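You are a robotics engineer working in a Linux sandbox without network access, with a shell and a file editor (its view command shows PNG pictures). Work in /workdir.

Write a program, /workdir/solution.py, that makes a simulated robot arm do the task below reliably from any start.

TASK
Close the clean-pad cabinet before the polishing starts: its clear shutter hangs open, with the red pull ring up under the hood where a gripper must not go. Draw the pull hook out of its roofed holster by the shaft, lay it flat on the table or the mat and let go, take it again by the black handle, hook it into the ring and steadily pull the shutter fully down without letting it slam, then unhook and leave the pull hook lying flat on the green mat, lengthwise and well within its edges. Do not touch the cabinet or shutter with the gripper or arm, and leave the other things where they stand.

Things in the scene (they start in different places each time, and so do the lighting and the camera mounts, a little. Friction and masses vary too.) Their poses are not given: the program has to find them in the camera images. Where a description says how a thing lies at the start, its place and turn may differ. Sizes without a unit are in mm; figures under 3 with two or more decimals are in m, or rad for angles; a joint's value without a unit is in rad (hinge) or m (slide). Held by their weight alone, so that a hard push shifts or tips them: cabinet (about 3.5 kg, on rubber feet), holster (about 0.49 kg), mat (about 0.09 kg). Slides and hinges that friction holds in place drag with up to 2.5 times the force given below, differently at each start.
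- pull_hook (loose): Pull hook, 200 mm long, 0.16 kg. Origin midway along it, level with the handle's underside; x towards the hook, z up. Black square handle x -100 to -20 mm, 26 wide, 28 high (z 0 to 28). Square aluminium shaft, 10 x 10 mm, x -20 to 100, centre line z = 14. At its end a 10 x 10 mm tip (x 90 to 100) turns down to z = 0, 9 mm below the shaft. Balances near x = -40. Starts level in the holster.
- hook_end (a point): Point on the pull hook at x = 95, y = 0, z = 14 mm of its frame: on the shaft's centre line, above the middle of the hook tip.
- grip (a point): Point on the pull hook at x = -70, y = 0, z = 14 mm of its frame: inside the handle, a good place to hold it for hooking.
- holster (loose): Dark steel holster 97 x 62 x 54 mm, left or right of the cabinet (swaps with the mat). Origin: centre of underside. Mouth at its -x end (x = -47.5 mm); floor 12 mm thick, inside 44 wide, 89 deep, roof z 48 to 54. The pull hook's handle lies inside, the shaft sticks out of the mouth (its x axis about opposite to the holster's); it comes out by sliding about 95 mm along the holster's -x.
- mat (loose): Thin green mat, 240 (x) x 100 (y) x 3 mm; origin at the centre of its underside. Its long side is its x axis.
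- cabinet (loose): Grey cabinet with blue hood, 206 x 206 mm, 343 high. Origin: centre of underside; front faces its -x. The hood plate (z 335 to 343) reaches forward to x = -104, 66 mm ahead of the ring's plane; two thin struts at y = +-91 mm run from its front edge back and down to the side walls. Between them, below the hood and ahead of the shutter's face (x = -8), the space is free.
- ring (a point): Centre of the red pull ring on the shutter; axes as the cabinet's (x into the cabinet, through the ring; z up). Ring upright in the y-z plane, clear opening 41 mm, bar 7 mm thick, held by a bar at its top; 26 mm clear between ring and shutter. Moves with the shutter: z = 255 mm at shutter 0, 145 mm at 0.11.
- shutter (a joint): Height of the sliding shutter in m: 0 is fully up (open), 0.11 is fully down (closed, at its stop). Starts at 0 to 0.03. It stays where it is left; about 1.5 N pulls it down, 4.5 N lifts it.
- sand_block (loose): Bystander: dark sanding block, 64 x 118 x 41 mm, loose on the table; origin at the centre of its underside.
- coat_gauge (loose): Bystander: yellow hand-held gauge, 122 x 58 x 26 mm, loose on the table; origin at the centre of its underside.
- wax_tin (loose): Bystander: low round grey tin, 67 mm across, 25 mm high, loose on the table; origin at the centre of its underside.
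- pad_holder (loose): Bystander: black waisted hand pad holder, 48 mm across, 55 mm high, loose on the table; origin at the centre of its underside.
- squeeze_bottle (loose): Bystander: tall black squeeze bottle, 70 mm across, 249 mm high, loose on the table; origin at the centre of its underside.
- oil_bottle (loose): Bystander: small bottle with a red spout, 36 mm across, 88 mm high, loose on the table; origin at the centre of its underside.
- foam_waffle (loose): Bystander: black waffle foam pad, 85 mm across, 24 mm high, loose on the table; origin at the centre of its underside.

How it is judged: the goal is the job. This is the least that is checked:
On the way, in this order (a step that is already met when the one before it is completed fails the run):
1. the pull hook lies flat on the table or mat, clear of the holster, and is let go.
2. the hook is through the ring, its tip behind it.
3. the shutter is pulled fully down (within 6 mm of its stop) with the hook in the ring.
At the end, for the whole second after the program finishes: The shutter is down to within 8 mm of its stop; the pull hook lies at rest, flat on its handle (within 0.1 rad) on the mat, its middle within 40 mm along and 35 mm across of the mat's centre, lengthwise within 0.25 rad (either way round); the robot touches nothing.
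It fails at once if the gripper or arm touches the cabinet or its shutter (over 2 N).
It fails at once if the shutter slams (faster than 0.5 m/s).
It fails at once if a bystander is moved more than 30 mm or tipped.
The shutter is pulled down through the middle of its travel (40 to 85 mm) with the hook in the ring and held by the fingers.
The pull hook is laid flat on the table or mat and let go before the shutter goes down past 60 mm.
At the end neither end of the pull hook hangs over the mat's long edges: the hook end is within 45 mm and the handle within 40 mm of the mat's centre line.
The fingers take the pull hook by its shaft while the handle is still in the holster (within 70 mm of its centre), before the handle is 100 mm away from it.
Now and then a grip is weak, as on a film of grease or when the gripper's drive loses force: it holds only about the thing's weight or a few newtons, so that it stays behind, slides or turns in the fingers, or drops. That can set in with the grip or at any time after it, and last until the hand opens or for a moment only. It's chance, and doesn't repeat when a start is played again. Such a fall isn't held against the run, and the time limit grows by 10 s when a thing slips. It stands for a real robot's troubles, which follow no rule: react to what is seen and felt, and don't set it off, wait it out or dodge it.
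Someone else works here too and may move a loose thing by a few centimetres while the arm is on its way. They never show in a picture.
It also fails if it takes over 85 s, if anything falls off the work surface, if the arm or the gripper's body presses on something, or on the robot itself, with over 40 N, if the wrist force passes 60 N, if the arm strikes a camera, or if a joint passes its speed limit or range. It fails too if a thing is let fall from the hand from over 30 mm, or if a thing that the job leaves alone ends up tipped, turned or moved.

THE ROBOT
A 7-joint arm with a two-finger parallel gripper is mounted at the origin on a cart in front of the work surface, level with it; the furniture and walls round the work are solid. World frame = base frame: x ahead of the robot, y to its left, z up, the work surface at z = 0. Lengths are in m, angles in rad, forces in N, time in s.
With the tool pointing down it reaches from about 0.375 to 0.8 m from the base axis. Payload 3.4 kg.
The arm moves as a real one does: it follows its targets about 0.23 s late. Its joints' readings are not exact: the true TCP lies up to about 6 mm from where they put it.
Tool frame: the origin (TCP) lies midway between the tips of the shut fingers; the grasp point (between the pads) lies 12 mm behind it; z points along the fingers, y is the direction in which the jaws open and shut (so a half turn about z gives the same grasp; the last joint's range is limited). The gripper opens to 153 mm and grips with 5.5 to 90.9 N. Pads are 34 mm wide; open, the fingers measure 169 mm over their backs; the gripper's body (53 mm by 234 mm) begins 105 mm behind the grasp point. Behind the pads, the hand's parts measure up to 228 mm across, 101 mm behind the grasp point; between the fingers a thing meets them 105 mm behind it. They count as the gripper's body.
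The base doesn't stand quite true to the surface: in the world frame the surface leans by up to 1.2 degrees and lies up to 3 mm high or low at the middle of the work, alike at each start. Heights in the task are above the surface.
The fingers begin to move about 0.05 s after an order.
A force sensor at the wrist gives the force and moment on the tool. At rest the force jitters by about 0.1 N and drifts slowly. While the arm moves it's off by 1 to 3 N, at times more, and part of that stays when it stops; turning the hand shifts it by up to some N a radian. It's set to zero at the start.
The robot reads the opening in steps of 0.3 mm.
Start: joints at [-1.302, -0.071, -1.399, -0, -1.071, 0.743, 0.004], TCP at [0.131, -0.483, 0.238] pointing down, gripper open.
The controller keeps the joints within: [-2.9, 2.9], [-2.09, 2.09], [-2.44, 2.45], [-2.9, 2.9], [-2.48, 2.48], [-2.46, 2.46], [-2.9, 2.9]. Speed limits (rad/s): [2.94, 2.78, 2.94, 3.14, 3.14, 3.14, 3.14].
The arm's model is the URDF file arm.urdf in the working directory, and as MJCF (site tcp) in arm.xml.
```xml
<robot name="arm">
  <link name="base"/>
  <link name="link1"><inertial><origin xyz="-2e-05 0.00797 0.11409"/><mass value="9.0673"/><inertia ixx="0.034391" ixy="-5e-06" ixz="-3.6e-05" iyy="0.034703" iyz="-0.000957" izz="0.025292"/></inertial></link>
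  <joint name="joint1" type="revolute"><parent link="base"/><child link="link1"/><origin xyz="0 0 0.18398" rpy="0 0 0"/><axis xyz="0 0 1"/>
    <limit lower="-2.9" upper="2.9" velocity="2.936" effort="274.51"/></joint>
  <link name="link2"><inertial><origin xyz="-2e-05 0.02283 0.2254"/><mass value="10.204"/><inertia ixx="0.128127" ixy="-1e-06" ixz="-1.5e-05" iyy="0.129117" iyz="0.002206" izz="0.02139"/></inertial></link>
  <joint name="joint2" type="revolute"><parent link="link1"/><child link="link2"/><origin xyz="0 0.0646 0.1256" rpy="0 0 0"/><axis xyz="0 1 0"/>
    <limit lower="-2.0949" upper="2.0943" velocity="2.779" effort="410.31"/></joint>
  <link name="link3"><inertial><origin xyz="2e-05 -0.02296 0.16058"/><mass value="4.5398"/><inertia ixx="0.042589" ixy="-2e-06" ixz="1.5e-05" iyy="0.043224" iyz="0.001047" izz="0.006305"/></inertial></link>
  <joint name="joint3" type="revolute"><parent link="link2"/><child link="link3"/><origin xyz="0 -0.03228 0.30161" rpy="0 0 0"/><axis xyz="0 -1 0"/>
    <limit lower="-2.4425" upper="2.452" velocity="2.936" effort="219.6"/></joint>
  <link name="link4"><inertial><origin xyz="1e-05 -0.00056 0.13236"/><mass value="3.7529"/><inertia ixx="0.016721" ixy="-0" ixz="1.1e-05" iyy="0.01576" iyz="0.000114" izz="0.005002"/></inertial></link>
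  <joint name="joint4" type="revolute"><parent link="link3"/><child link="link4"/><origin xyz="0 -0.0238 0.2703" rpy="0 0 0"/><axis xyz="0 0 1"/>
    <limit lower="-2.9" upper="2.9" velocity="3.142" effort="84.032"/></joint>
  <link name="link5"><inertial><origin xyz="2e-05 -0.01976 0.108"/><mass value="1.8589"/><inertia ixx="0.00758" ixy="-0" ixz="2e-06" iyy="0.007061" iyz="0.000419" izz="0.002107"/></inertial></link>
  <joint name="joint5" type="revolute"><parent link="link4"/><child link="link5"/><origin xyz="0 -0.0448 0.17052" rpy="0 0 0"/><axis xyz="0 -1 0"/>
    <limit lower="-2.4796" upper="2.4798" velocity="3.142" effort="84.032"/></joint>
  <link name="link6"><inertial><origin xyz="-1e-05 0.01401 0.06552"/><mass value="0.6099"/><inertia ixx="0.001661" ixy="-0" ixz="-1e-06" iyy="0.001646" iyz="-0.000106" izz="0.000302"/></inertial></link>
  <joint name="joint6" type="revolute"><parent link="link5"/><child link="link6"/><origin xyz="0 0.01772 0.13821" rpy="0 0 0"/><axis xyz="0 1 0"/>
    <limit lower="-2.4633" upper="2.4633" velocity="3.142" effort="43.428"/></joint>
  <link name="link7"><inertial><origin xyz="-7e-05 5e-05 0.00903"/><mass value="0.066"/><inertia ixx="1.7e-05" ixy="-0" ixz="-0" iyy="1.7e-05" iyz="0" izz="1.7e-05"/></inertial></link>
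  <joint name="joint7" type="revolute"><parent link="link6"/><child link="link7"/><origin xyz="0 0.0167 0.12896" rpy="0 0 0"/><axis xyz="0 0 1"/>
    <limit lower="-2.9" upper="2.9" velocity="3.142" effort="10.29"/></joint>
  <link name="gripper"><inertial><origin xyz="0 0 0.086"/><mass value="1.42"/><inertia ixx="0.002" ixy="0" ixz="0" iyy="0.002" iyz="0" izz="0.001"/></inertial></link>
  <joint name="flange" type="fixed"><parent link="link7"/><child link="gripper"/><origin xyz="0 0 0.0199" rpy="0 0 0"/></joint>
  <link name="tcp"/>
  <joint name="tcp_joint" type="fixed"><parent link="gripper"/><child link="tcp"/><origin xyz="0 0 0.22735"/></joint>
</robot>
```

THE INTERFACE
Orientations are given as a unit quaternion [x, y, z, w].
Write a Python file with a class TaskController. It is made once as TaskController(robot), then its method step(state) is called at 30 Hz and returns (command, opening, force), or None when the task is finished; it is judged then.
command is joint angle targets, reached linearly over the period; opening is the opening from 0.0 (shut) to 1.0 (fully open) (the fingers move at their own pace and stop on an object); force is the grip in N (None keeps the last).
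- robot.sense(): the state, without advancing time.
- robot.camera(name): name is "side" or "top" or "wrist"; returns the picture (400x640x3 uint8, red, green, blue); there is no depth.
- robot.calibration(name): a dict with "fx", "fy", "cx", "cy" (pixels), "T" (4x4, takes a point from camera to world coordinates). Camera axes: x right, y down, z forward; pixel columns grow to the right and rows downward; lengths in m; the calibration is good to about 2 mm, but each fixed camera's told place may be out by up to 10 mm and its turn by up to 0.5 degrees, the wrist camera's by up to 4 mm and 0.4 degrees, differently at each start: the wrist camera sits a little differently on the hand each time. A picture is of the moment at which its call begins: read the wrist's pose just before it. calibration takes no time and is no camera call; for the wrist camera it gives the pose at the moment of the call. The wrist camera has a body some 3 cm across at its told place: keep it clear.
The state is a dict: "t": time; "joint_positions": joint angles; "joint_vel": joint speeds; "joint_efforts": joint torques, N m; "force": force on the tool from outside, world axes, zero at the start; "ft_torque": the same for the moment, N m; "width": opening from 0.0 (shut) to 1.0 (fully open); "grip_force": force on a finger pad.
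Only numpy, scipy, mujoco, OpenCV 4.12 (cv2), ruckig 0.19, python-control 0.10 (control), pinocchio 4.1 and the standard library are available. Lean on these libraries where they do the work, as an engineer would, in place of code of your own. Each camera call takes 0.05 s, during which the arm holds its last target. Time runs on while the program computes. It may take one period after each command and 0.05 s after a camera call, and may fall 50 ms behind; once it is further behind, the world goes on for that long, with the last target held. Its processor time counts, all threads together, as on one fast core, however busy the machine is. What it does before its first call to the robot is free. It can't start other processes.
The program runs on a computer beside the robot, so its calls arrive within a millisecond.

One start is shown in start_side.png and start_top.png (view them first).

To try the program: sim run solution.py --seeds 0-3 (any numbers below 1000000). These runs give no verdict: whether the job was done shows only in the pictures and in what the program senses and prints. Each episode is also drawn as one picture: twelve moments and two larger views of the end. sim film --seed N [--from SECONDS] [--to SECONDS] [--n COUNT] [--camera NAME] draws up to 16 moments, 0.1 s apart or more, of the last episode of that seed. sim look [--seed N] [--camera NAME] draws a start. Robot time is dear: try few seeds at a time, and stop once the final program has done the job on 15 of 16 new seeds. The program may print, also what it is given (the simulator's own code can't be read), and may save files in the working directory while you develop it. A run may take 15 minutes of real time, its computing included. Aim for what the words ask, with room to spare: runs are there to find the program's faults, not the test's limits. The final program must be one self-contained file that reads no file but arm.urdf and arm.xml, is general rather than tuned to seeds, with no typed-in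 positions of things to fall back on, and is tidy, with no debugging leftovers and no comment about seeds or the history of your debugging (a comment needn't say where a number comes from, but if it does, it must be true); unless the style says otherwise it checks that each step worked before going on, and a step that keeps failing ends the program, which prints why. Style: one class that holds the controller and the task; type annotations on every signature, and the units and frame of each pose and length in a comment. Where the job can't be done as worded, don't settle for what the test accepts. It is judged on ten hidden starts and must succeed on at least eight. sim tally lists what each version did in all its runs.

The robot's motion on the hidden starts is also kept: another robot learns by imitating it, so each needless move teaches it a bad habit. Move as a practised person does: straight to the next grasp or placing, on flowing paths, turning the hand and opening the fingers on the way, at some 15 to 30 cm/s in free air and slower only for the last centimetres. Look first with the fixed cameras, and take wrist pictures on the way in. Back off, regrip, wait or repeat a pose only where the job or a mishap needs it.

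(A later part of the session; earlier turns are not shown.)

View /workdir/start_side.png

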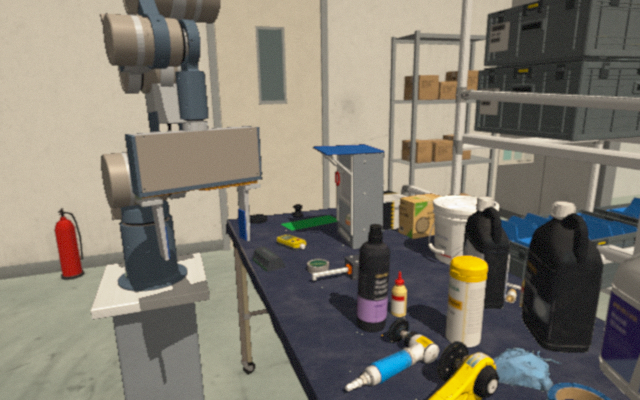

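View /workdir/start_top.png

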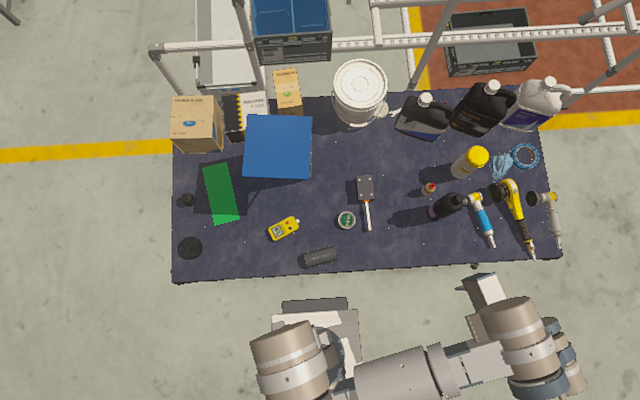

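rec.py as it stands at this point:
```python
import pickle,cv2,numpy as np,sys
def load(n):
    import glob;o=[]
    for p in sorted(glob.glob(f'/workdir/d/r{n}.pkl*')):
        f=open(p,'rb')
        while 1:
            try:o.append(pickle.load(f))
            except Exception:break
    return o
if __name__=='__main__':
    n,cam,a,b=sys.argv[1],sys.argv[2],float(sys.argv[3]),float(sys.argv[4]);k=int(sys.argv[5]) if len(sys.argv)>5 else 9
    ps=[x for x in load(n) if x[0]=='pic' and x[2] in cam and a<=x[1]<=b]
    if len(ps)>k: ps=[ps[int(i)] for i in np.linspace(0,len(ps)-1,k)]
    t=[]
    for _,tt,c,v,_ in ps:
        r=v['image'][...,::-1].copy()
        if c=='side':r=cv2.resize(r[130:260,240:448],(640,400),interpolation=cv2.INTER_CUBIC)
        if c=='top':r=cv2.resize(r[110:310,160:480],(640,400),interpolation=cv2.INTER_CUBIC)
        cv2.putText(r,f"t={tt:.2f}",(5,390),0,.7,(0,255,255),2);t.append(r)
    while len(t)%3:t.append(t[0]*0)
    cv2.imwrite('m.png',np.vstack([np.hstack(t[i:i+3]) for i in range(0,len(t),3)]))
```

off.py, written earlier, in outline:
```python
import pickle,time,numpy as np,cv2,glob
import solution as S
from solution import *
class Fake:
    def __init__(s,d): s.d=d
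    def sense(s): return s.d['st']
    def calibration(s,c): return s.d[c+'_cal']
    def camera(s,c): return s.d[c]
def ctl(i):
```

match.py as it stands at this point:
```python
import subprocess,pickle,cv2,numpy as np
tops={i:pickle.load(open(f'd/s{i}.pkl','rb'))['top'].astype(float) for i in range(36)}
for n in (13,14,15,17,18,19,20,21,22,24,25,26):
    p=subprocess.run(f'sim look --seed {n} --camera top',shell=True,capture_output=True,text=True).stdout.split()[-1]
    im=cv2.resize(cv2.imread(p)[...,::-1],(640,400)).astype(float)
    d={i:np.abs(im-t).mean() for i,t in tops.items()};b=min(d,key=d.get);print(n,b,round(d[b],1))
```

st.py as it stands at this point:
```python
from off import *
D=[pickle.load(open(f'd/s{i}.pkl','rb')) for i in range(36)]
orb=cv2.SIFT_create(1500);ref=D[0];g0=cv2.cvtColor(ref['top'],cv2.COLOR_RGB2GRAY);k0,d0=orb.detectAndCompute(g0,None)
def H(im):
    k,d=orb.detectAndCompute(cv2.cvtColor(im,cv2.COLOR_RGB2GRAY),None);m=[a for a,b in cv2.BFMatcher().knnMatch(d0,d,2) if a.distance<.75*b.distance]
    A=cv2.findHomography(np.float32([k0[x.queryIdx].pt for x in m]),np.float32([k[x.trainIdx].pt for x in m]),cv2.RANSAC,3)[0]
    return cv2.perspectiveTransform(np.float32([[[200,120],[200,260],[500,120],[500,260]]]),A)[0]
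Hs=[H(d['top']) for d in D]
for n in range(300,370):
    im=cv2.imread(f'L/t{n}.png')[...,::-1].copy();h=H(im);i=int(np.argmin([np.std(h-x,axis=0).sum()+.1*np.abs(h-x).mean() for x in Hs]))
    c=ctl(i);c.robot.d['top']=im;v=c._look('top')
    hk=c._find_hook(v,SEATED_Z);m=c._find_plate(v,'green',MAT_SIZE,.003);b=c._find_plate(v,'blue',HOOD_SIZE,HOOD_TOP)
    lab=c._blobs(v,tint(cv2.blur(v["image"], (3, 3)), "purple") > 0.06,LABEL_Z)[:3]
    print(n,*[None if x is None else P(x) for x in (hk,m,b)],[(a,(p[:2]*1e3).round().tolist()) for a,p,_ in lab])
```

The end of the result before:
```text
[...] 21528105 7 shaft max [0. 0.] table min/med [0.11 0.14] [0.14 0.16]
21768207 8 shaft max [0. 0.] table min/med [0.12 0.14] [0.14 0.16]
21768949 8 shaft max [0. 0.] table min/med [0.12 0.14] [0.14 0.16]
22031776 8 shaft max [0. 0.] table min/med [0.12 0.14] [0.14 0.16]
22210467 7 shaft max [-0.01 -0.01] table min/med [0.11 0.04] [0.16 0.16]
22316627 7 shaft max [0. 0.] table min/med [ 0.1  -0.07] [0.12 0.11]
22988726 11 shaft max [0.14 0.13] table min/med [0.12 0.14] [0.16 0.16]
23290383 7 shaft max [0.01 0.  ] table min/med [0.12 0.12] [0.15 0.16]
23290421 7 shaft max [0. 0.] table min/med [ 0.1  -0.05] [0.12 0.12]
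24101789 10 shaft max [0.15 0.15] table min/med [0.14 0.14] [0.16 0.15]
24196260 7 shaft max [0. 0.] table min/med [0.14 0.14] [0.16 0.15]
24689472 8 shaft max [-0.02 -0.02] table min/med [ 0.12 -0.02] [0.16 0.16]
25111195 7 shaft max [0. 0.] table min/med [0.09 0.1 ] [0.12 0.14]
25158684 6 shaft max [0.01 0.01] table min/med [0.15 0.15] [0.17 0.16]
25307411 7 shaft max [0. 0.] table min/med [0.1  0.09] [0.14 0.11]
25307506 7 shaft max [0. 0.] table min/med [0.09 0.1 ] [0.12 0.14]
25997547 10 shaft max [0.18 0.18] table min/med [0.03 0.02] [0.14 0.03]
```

```bash
cd /workdir && md5sum solution.py; sim run solution.py --seeds 239-242; sim run solution.py --seeds 243-246
```

```text
a1f3037d422e74454848cc79c780539e  solution.py
seed 239: ran (22.85 s)
  peaks (forces smoothed over 0.04 s; joint_speed as a share of its limit): {'wrist_N': 17.12, 'joint_speed': 0.54}; upsets: ['cabinet was moved 24 mm at 3.0 s']
  printed:
    21.6 s: shutter closed, hook on the mat
seed 240: ran (23.43 s)
  peaks (forces smoothed over 0.04 s; joint_speed as a share of its limit): {'wrist_N': 9.84, 'joint_speed': 0.48}
  printed:
    22.1 s: shutter closed, hook on the mat
seed 241: ran (27.08 s)
  peaks (forces smoothed over 0.04 s; joint_speed as a share of its limit): {'wrist_N': 20.15, 'joint_speed': 0.51}
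  printed:
    11.2 s: the hook has left the fingers
    25.8 s: shutter closed, hook on the mat
seed 242: ran (22.82 s)
  peaks (forces smoothed over 0.04 s; joint_speed as a share of its limit): {'wrist_N': 14.29, 'joint_speed': 0.53}
  printed:
    21.5 s: shutter closed, hook on the mat
seed 239 drawn, picture: /workdir/pics/film_134_239.png
seed 240 drawn, picture: /workdir/pics/film_134_240.png
seed 241 drawn, picture: /workdir/pics/film_134_241.png
seed 242 drawn, picture: /workdir/pics/film_134_242.png
4 run
seed 243: ran (23.2 s)
  peaks (forces smoothed over 0.04 s; joint_speed as a share of its limit): {'wrist_N': 18.84, 'joint_speed': 0.54}
  printed:
    21.9 s: shutter closed, hook on the mat
seed 244: ran (23.62 s)
  peaks (forces smoothed over 0.04 s; joint_speed as a share of its limit): {'wrist_N': 17.87, 'joint_speed': 0.49}
  printed:
    22.3 s: shutter closed, hook on the mat
seed 245: ran (27.45 s)
  peaks (forces smoothed over 0.04 s; joint_speed as a share of its limit): {'wrist_N': 22.19, 'joint_speed': 0.48}; upsets: ['cabinet was moved 32 mm at 16.0 s']
  printed:
    16.3 s: the cabinet was moved
    16.3 s: the pull ended with the shutter at 38 mm
    26.1 s: shutter closed, hook on the mat
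seed 246: ran (23.58 s)
  peaks (forces smoothed over 0.04 s; joint_speed as a share of its limit): {'wrist_N': 17.28, 'joint_speed': 0.49}
  printed:
    22.3 s: shutter closed, hook on the mat
seed 243 drawn, picture: /workdir/pics/film_138_243.png
seed 244 drawn, picture: /workdir/pics/film_138_244.png
seed 245 drawn, picture: /workdir/pics/film_138_245.png
seed 246 drawn, picture: /workdir/pics/film_138_246.png
4 run
```

```bash
cd /workdir && sim run solution.py --seeds 247-250; sim run solution.py --seeds 251-254; sim tally | tail -3
```

```text
seed 247: ran (23.08 s)
  peaks (forces smoothed over 0.04 s; joint_speed as a share of its limit): {'wrist_N': 17.69, 'joint_speed': 0.49}
  printed:
    21.8 s: shutter closed, hook on the mat
seed 248: ran (23.08 s)
  peaks (forces smoothed over 0.04 s; joint_speed as a share of its limit): {'wrist_N': 18.25, 'joint_speed': 0.5}
  printed:
    21.8 s: shutter closed, hook on the mat
seed 249: ran (22.95 s)
  peaks (forces smoothed over 0.04 s; joint_speed as a share of its limit): {'wrist_N': 17.2, 'joint_speed': 0.55}
  printed:
    21.6 s: shutter closed, hook on the mat
seed 250: ran (22.92 s)
  peaks (forces smoothed over 0.04 s; joint_speed as a share of its limit): {'wrist_N': 18.64, 'joint_speed': 0.53}
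  printed:
    21.6 s: shutter closed, hook on the mat
seed 247 drawn, picture: /workdir/pics/film_142_247.png
seed 248 drawn, picture: /workdir/pics/film_142_248.png
seed 249 drawn, picture: /workdir/pics/film_142_249.png
seed 250 drawn, picture: /workdir/pics/film_142_250.png
4 run
seed 251: ran (23.6 s)
  peaks (forces smoothed over 0.04 s; joint_speed as a share of its limit): {'wrist_N': 17.34, 'joint_speed': 0.54}
  printed:
    22.3 s: shutter closed, hook on the mat
seed 252: ran (23.43 s)
  peaks (forces smoothed over 0.04 s; joint_speed as a share of its limit): {'wrist_N': 13.31, 'joint_speed': 0.49}
  printed:
    22.1 s: shutter closed, hook on the mat
seed 253: ran (23.28 s)
  peaks (forces smoothed over 0.04 s; joint_speed as a share of its limit): {'wrist_N': 17.99, 'joint_speed': 0.51}
  printed:
    22.0 s: shutter closed, hook on the mat
seed 254: ran (22.63 s)
  peaks (forces smoothed over 0.04 s; joint_speed as a share of its limit): {'wrist_N': 19.55, 'joint_speed': 0.53}
  printed:
    21.3 s: shutter closed, hook on the mat
seed 251 drawn, picture: /workdir/pics/film_146_251.png
seed 252 drawn, picture: /workdir/pics/film_146_252.png
seed 253 drawn, picture: /workdir/pics/film_146_253.png
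seed 254 drawn, picture: /workdir/pics/film_146_254.png
4 run
version 21, solution.py: 8 runs, on seeds 223-230; peak wrist force 21 N, highest fall 4 mm, largest shift of a thing to be left alone 60 mm
version 22, solution.py: 8 runs, on seeds 231-238; peak wrist force 23 N, highest fall 6 mm, largest shift of a thing to be left alone 2 mm
version 23, solution.py as it stands: 16 runs, on seeds 239-254; peak wrist force 22 N, highest fall 0 mm, largest shift of a thing to be left alone 2 mm
```

```bash
cd /workdir && sim tally; cat > se.py <<'EOF'
import sys,glob,subprocess,cv2,numpy as np
T=[]
for f in sys.argv[1:]:
    n=f.split('_')[-1][:-4]
    p=subprocess.run(f'sim look --seed {n} --camera top',shell=True,capture_output=True,text=True).stdout.split()[-1]
    e=cv2.imread(f)[675:,600:];s=cv2.imread(p);h=e.shape[0];s=cv2.resize(s,None,fx=h/400,fy=h/400,interpolation=cv2.INTER_AREA);x=(s.shape[1]-600)//2;s=s[:,x:x+600]
    t=np.hstack([s[110:330,120:560],e[110:330,120:560]]).copy();cv2.putText(t,n,(5,20),0,.7,(0,0,255),2);T.append(t)
cv2.imwrite('m.png',np.vstack([np.hstack(T[i:i+2]) for i in range(0,len(T),2)]))
EOF
python3 se.py pics/film_113_*.png pics/film_117_*.png
```

View /workdir/m.png

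```text
versions 1-11: 81 runs
version 12, iF.py: 1 runs, on seeds 114; peak wrist force 7 N, highest fall 19 mm, largest shift of a thing to be left alone 2 mm
version 13, iH.py: 1 runs, on seeds 114; peak wrist force 15 N, highest fall 82 mm, largest shift of a thing to be left alone 2 mm
version 14, iG.py: 2 runs, on seeds 114; peak wrist force 17 N, highest fall 82 mm, largest shift of a thing to be left alone 9 mm
version 15, iC.py: 3 runs, on seeds 114; peak wrist force 62 N, highest fall 178 mm, largest shift of a thing to be left alone 29 mm
version 16, solution.py: 4 runs, on seeds 200-203; peak wrist force 19 N, highest fall 3 mm, largest shift of a thing to be left alone 2 mm
version 17, solution.py: 12 runs, on seeds 203-214; peak wrist force 21 N, highest fall 1 mm, largest shift of a thing to be left alone 17 mm
version 18, iI.py: 1 runs, on seeds 208; peak wrist force 21 N, highest fall 0 mm, largest shift of a thing to be left alone 2 mm
version 19, iJ.py: 1 runs, on seeds 208; peak wrist force 21 N, highest fall 0 mm, largest shift of a thing to be left alone 2 mm
version 20, solution.py: 8 runs, on seeds 215-222; peak wrist force 22 N, highest fall 0 mm, largest shift of a thing to be left alone 2 mm
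version 21, solution.py: 8 runs, on seeds 223-230; peak wrist force 21 N, highest fall 4 mm, largest shift of a thing to be left alone 60 mm
version 22, solution.py: 8 runs, on seeds 231-238; peak wrist force 23 N, highest fall 6 mm, largest shift of a thing to be left alone 2 mm
version 23, solution.py as it stands: 16 runs, on seeds 239-254; peak wrist force 22 N, highest fall 0 mm, largest shift of a thing to be left alone 2 mm
```

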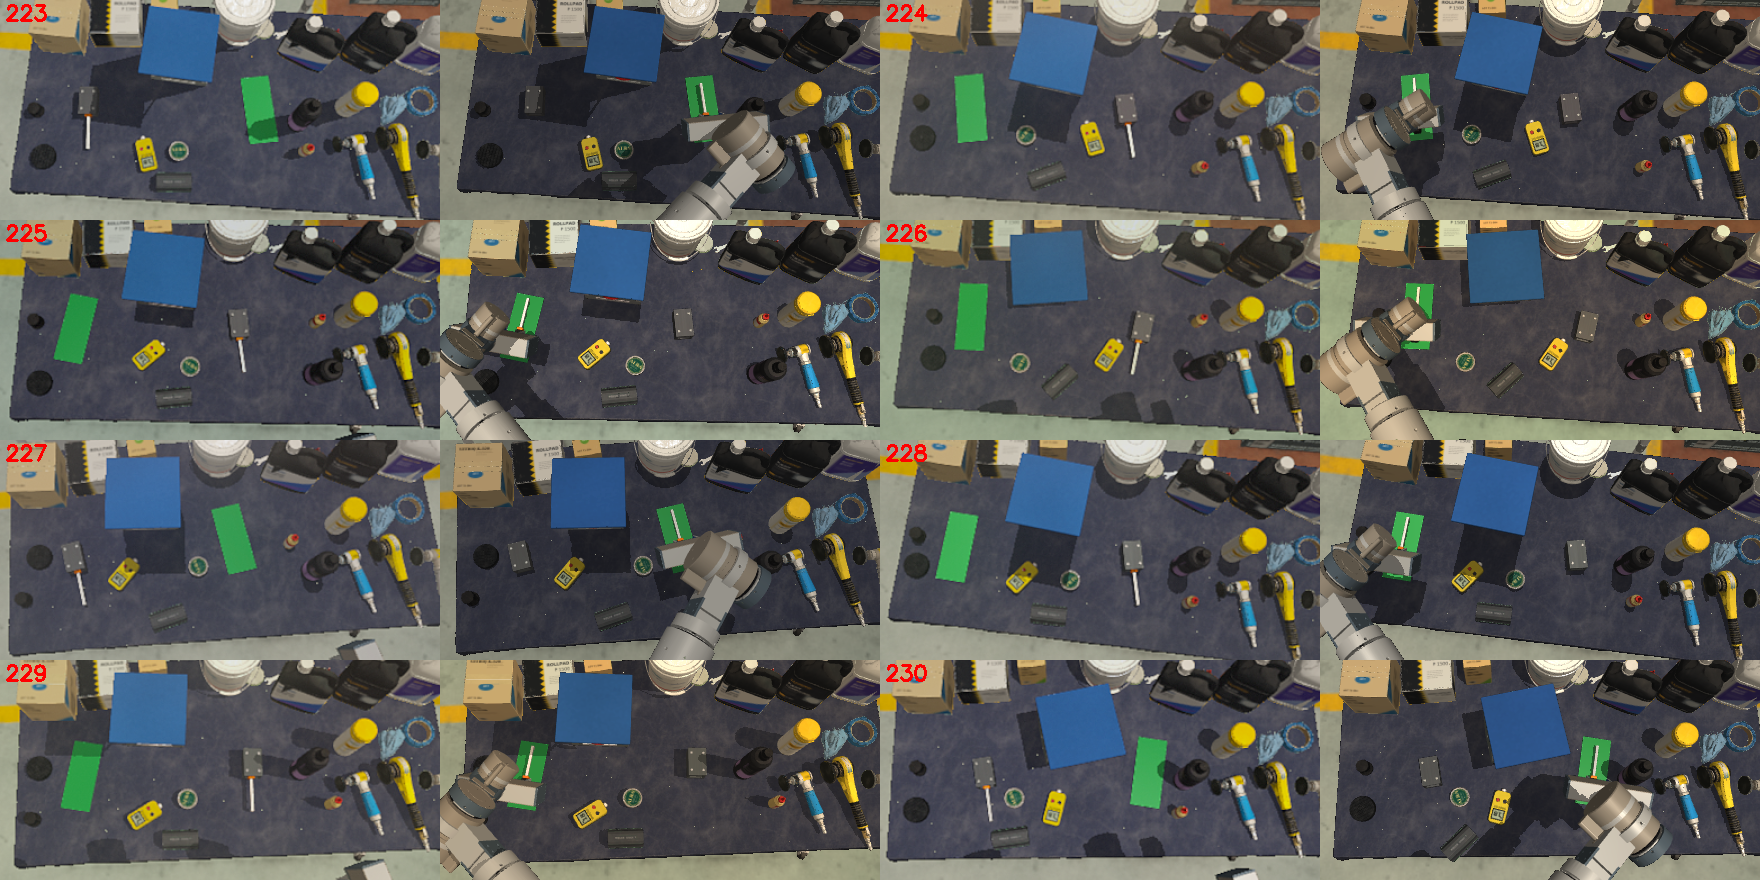

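```bash
cd /workdir && sim film --seed 230 --from 5.4 --to 11.4 --n 16 --camera wrist; python3 se.py pics/film_90_*.png pics/film_94_*.png pics/film_98_*.png; cp m.png m1.png; sim run dev.py --seeds 230
```

View /workdir/pics/part_11_230.png

View /workdir/m1.png

```text
picture: /workdir/pics/part_11_230.png
seed 230: ran (23.72 s, 0.05 s of it while the program computed)
  peaks (forces smoothed over 0.04 s; joint_speed as a share of its limit): {'wrist_N': 17.38, 'joint_speed': 0.48}
  printed:
    record 26733725
      _pull 15.3-17.8 True hook [392.1 249.    1.4 111.2] sh 109.4 ring [ 592.3 -113.9  138.8   11.2] w 25.5
      _find_again 21.4-22.3 True hook [ 558.7 -355.9   -5.4  -11.2] sh 109.4 ring [ 592.3 -113.9  138.8   11.2] w 25.5
    22.4 s: shutter closed, hook on the mat
seed 230 drawn, picture: /workdir/pics/film_147_230.png
1 run
```

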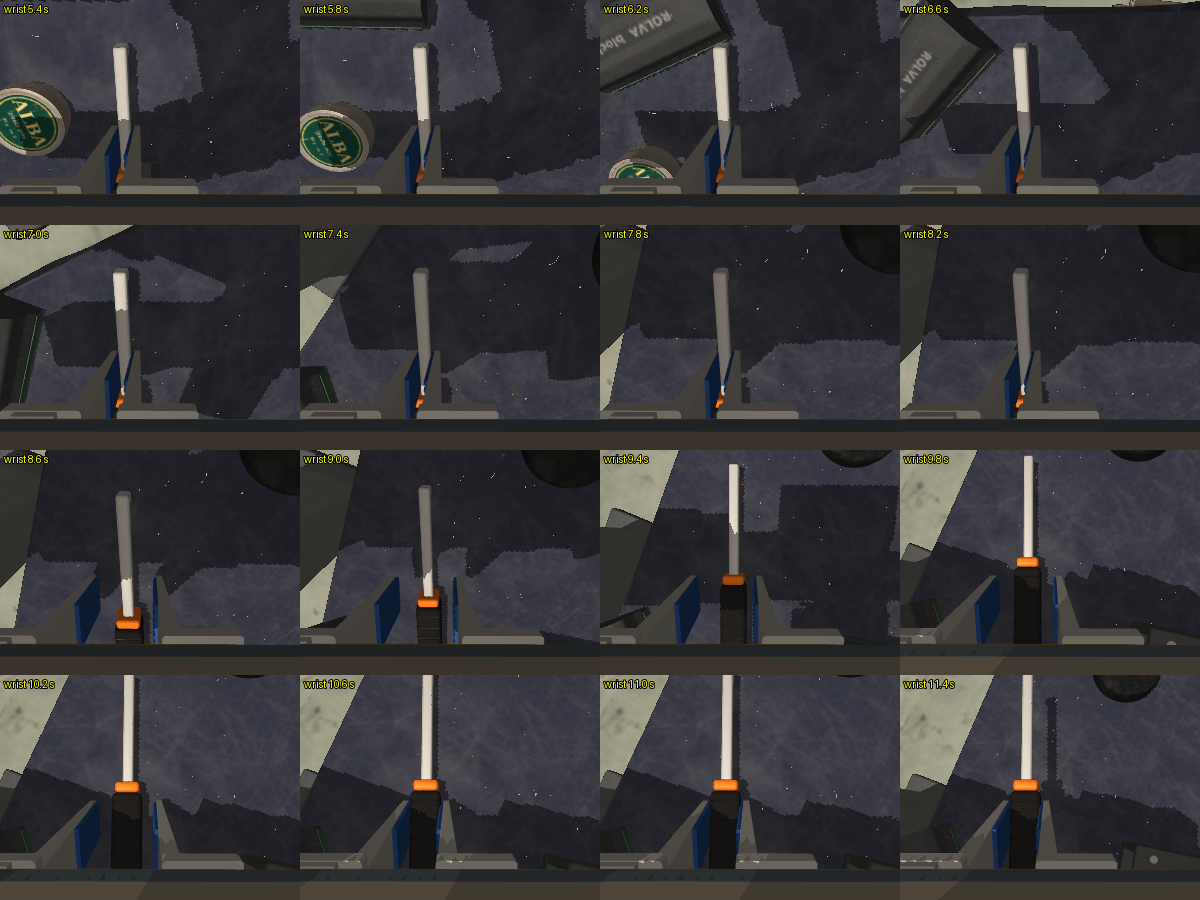

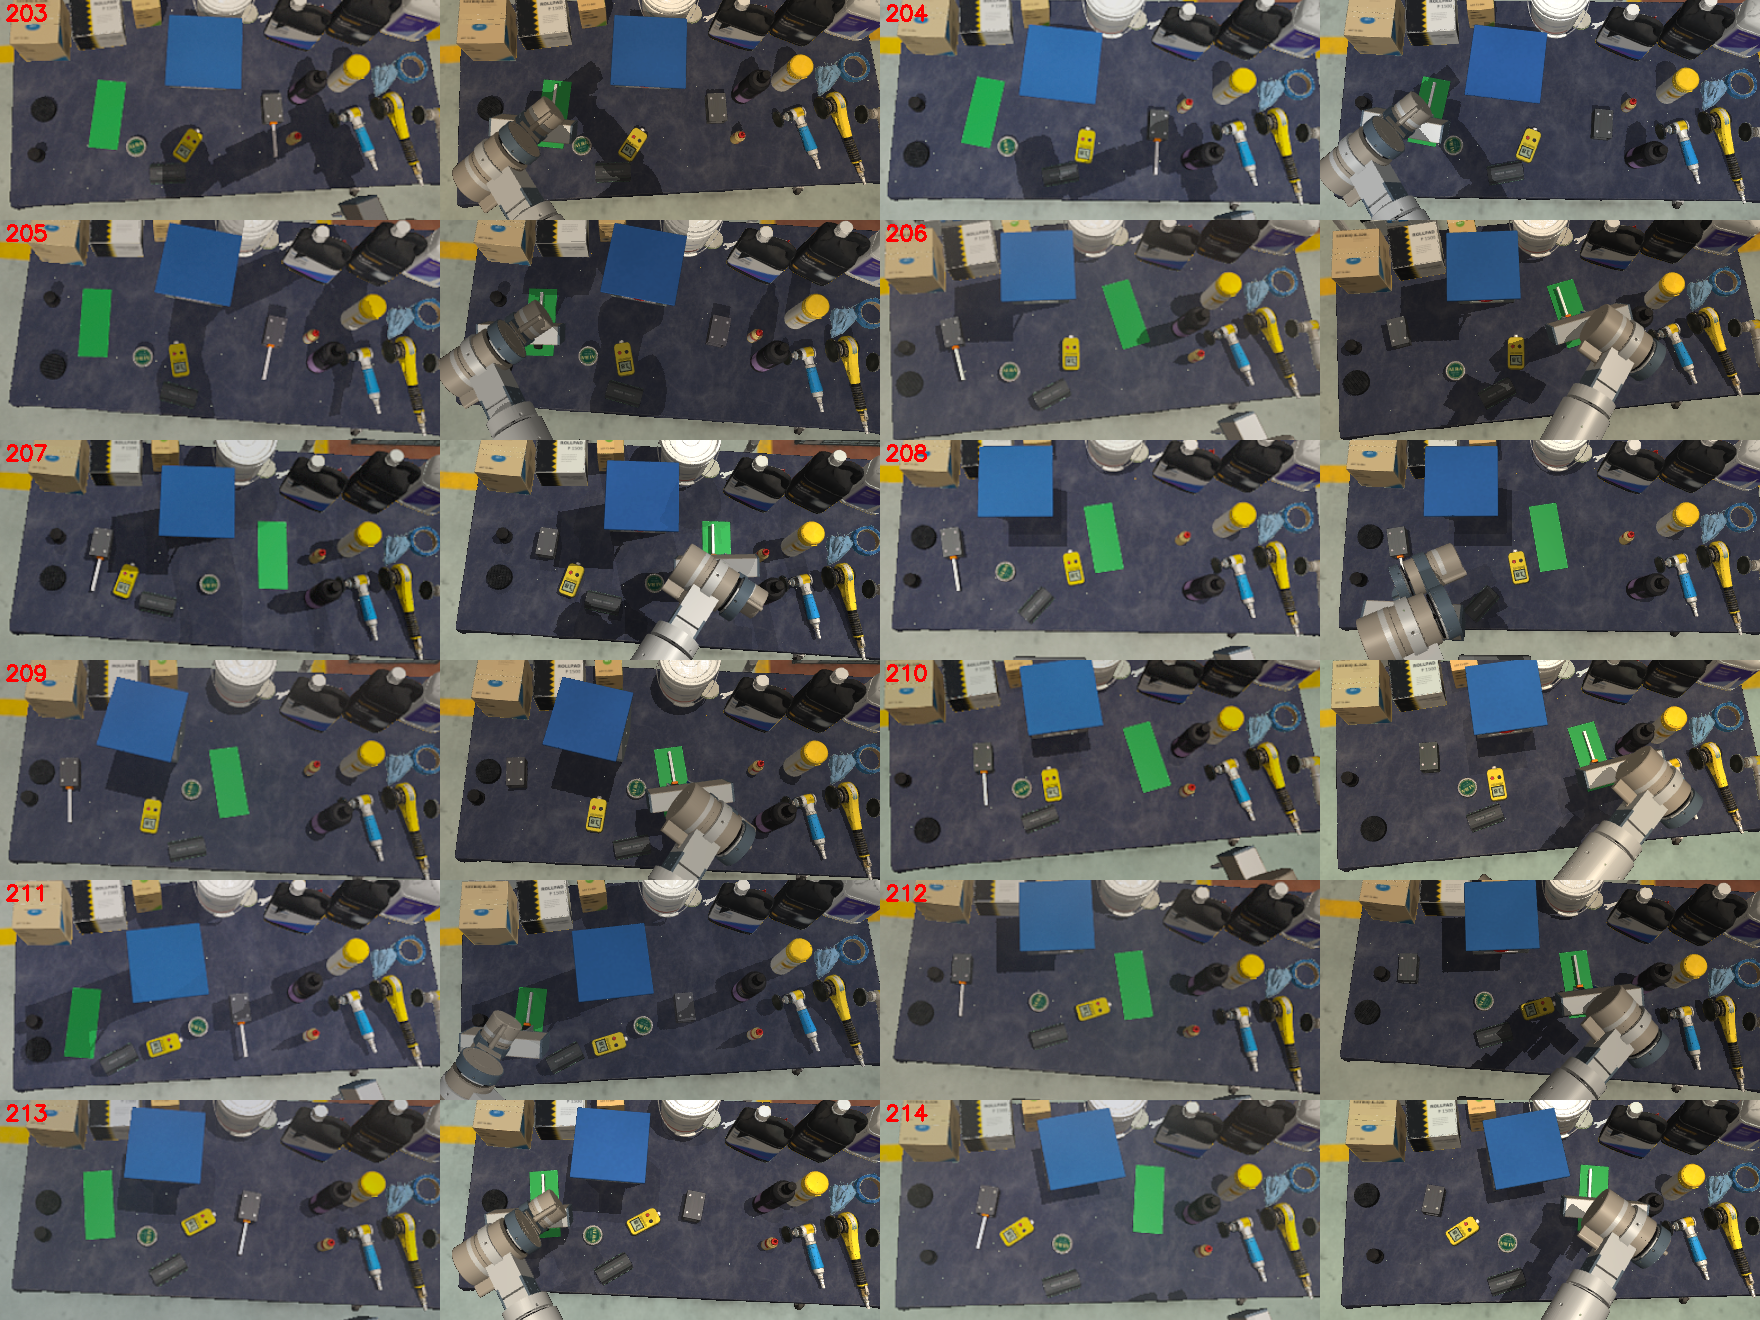

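```bash
cd /workdir && cat > mk.py <<'EOF'
exec(open('st.py').read().split('for n in range(300')[0])
from rec import load
import re
out={}
def surv(v):
    c=ctl(0);v=dict(v,close=False);v['image']=v['image'].astype('f4')
    c.hook=c._find_hook(v,SEATED_Z);c.mat=c._find_plate(v,'green',MAT_SIZE,.003);c.cabinet=c._find_plate(v,'blue',HOOD_SIZE,HOOD_TOP)@level(-HOOD_X,0,-HOOD_TOP)
    c.bottle=c._find_bottle(v,c._look('side'));c._map_clutter(v);return dict(hook=c.hook,mat=c.mat,cabinet=c.cabinet,bottle=c.bottle,clutter=c.clutter)
for i in range(36): out[f's{i}']=surv(ctl(i)._look('top'))
for n in range(300,370):
    im=cv2.imread(f'L/t{n}.png')[...,::-1].copy();h=H(im);i=int(np.argmin([np.std(h-x,axis=0).sum()+.1*np.abs(h-x).mean() for x in Hs]))
    c=ctl(i);c.robot.d['top']=im;out[str(n)]=surv(c._look('top'))
for k,n in dict(r230='26733725',r207='25158684',r203='23290421',r236='25997547',r226='25307411',r208='24101789',r221='24689472').items():
    out[k]=surv([x for x in load(n) if x[0]=='pic' and x[2]=='top'][0][3])
pickle.dump(out,open('scenes.pkl','wb'))
EOF
python3 mk.py; cat > sw.py <<'EOF'
from off import *
SC=pickle.load(open('scenes.pkl','rb'));rows=[];ims={}
for k,d in SC.items():
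    c=ctl(0);c.__dict__.update(d);t=time.process_time();g=c._plan_shaft_grasp();t1=time.process_time();c.seat=c.hook;c.held=np.linalg.inv(g);dr=c._drawn(c.hook)
    c.goal=hand_pose(c.hook@g);a=c.goal.copy();b=hand_pose(dr@g);c.goal=b;t2=time.process_time();sp=c._plan_spot(dr,on_edge(hand_pose(c.held)[5])@g);t3=time.process_time();e=hand_pose(sp@g)
    n,lab=cv2.connectedComponents(c.clutter);cl=c.clutter*(lab!=lab[187,0])
    ol=np.c_[np.linspace(-.1,.1,21),np.zeros(21),np.zeros(21),np.ones(21)];half=np.where(ol[:,0]<.036,.013,.005)
    ho=cl.copy();c._paint(ho,c.seat@level(SEATED_X),HOLSTER_SIZE/2,1)
    D=frame(np.linspace(a,b,12))@c.held;C=frame(np.linspace(b,e,16))@c.held
    r=[(c._room(ol@X.transpose(0,2,1),m)-half).min()*1e3 for X,m in((D,cl),(C,cl),(C,ho))]
    rows.append((k,*np.round(r),round(np.degrees(wrap(heading(dr)-heading(c.hook)))),round(np.degrees(e[3]-b[3])),round(c._clearance(np.r_[D,C]@g).min()*1e3),round(c._posture(b)[6],2),round((t1-t)*1e3),round((t3-t2)*1e3)))
    im=cv2.resize(cv2.cvtColor(ho*120,cv2.COLOR_GRAY2BGR),None,fx=3,fy=3,interpolation=0)
    for X,col in((D[::3],(0,255,0)),(C[::3],(0,0,255))):
        for x in X:
            p=((apply(x,[[-.1,0,0],[.1,0,0]])[:,:2]-c.map_origin)/MAP_CELL*3+1).astype(int);cv2.line(im,tuple(p[0].tolist()),tuple(p[1].tolist()),col)
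    cy=int((c.hook[1,3]+.75)/.004*3);im=im[cy-170:cy+170,70:430].transpose(1,0,2)[::-1,::-1].copy();cv2.putText(im,k,(5,20),0,.6,(0,255,255),2);ims[k]=im
rows.sort(key=lambda r:min(r[1:3]))
print('draw carry holster veer turn tall j7 ms ms')
for r in rows[:15]:print(*r)
print('min holster',min(r[3] for r in rows),'min tall',sorted(r[6] for r in rows)[:5],'veers',sum(r[4]!=0 for r in rows),len(rows),'max ms',max(r[8] for r in rows),max(r[9] for r in rows),'j7',max(abs(r[7]) for r in rows))
cv2.imwrite('m.png',np.vstack([np.hstack([ims[r[0]] for r in rows[i:i+5]]) for i in (0,5,10)]))
EOF
python3 sw.py
```

View /workdir/m.png

```text
draw carry holster veer turn tall j7 ms ms
s23 40.0 -13.0 -13.0 0 -76 55 -2.46 12 11
311 14.0 -13.0 -13.0 0 92 54 2.81 14 11
331 40.0 -13.0 -13.0 0 -92 90 -2.59 13 10
358 40.0 -13.0 -13.0 0 -92 63 -2.63 9 8
s25 55.0 -9.0 -9.0 0 -92 107 -2.8 13 9
r230 -9.0 -9.0 -9.0 0 -76 123 -2.72 9 8
s2 60.0 -5.0 -5.0 0 -92 55 -2.39 13 11
307 31.0 -5.0 -5.0 0 -92 68 -2.78 12 11
321 60.0 -5.0 -5.0 0 -92 78 -2.36 12 11
330 -5.0 -5.0 -5.0 0 -76 55 -2.24 12 11
344 -1.0 -5.0 -5.0 0 -92 122 -2.45 12 10
349 56.0 -5.0 -5.0 0 -92 76 -2.76 11 11
340 71.0 -4.0 -4.0 0 -92 92 -2.49 12 10
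320 33.0 -2.0 -2.0 0 92 31 2.72 13 9
348 79.0 -2.0 -2.0 0 -92 89 -2.67 12 10
min holster -13.0 min tall [-2, -1, 22, 28, 30] veers 0 113 max ms 14 12 j7 2.81
```

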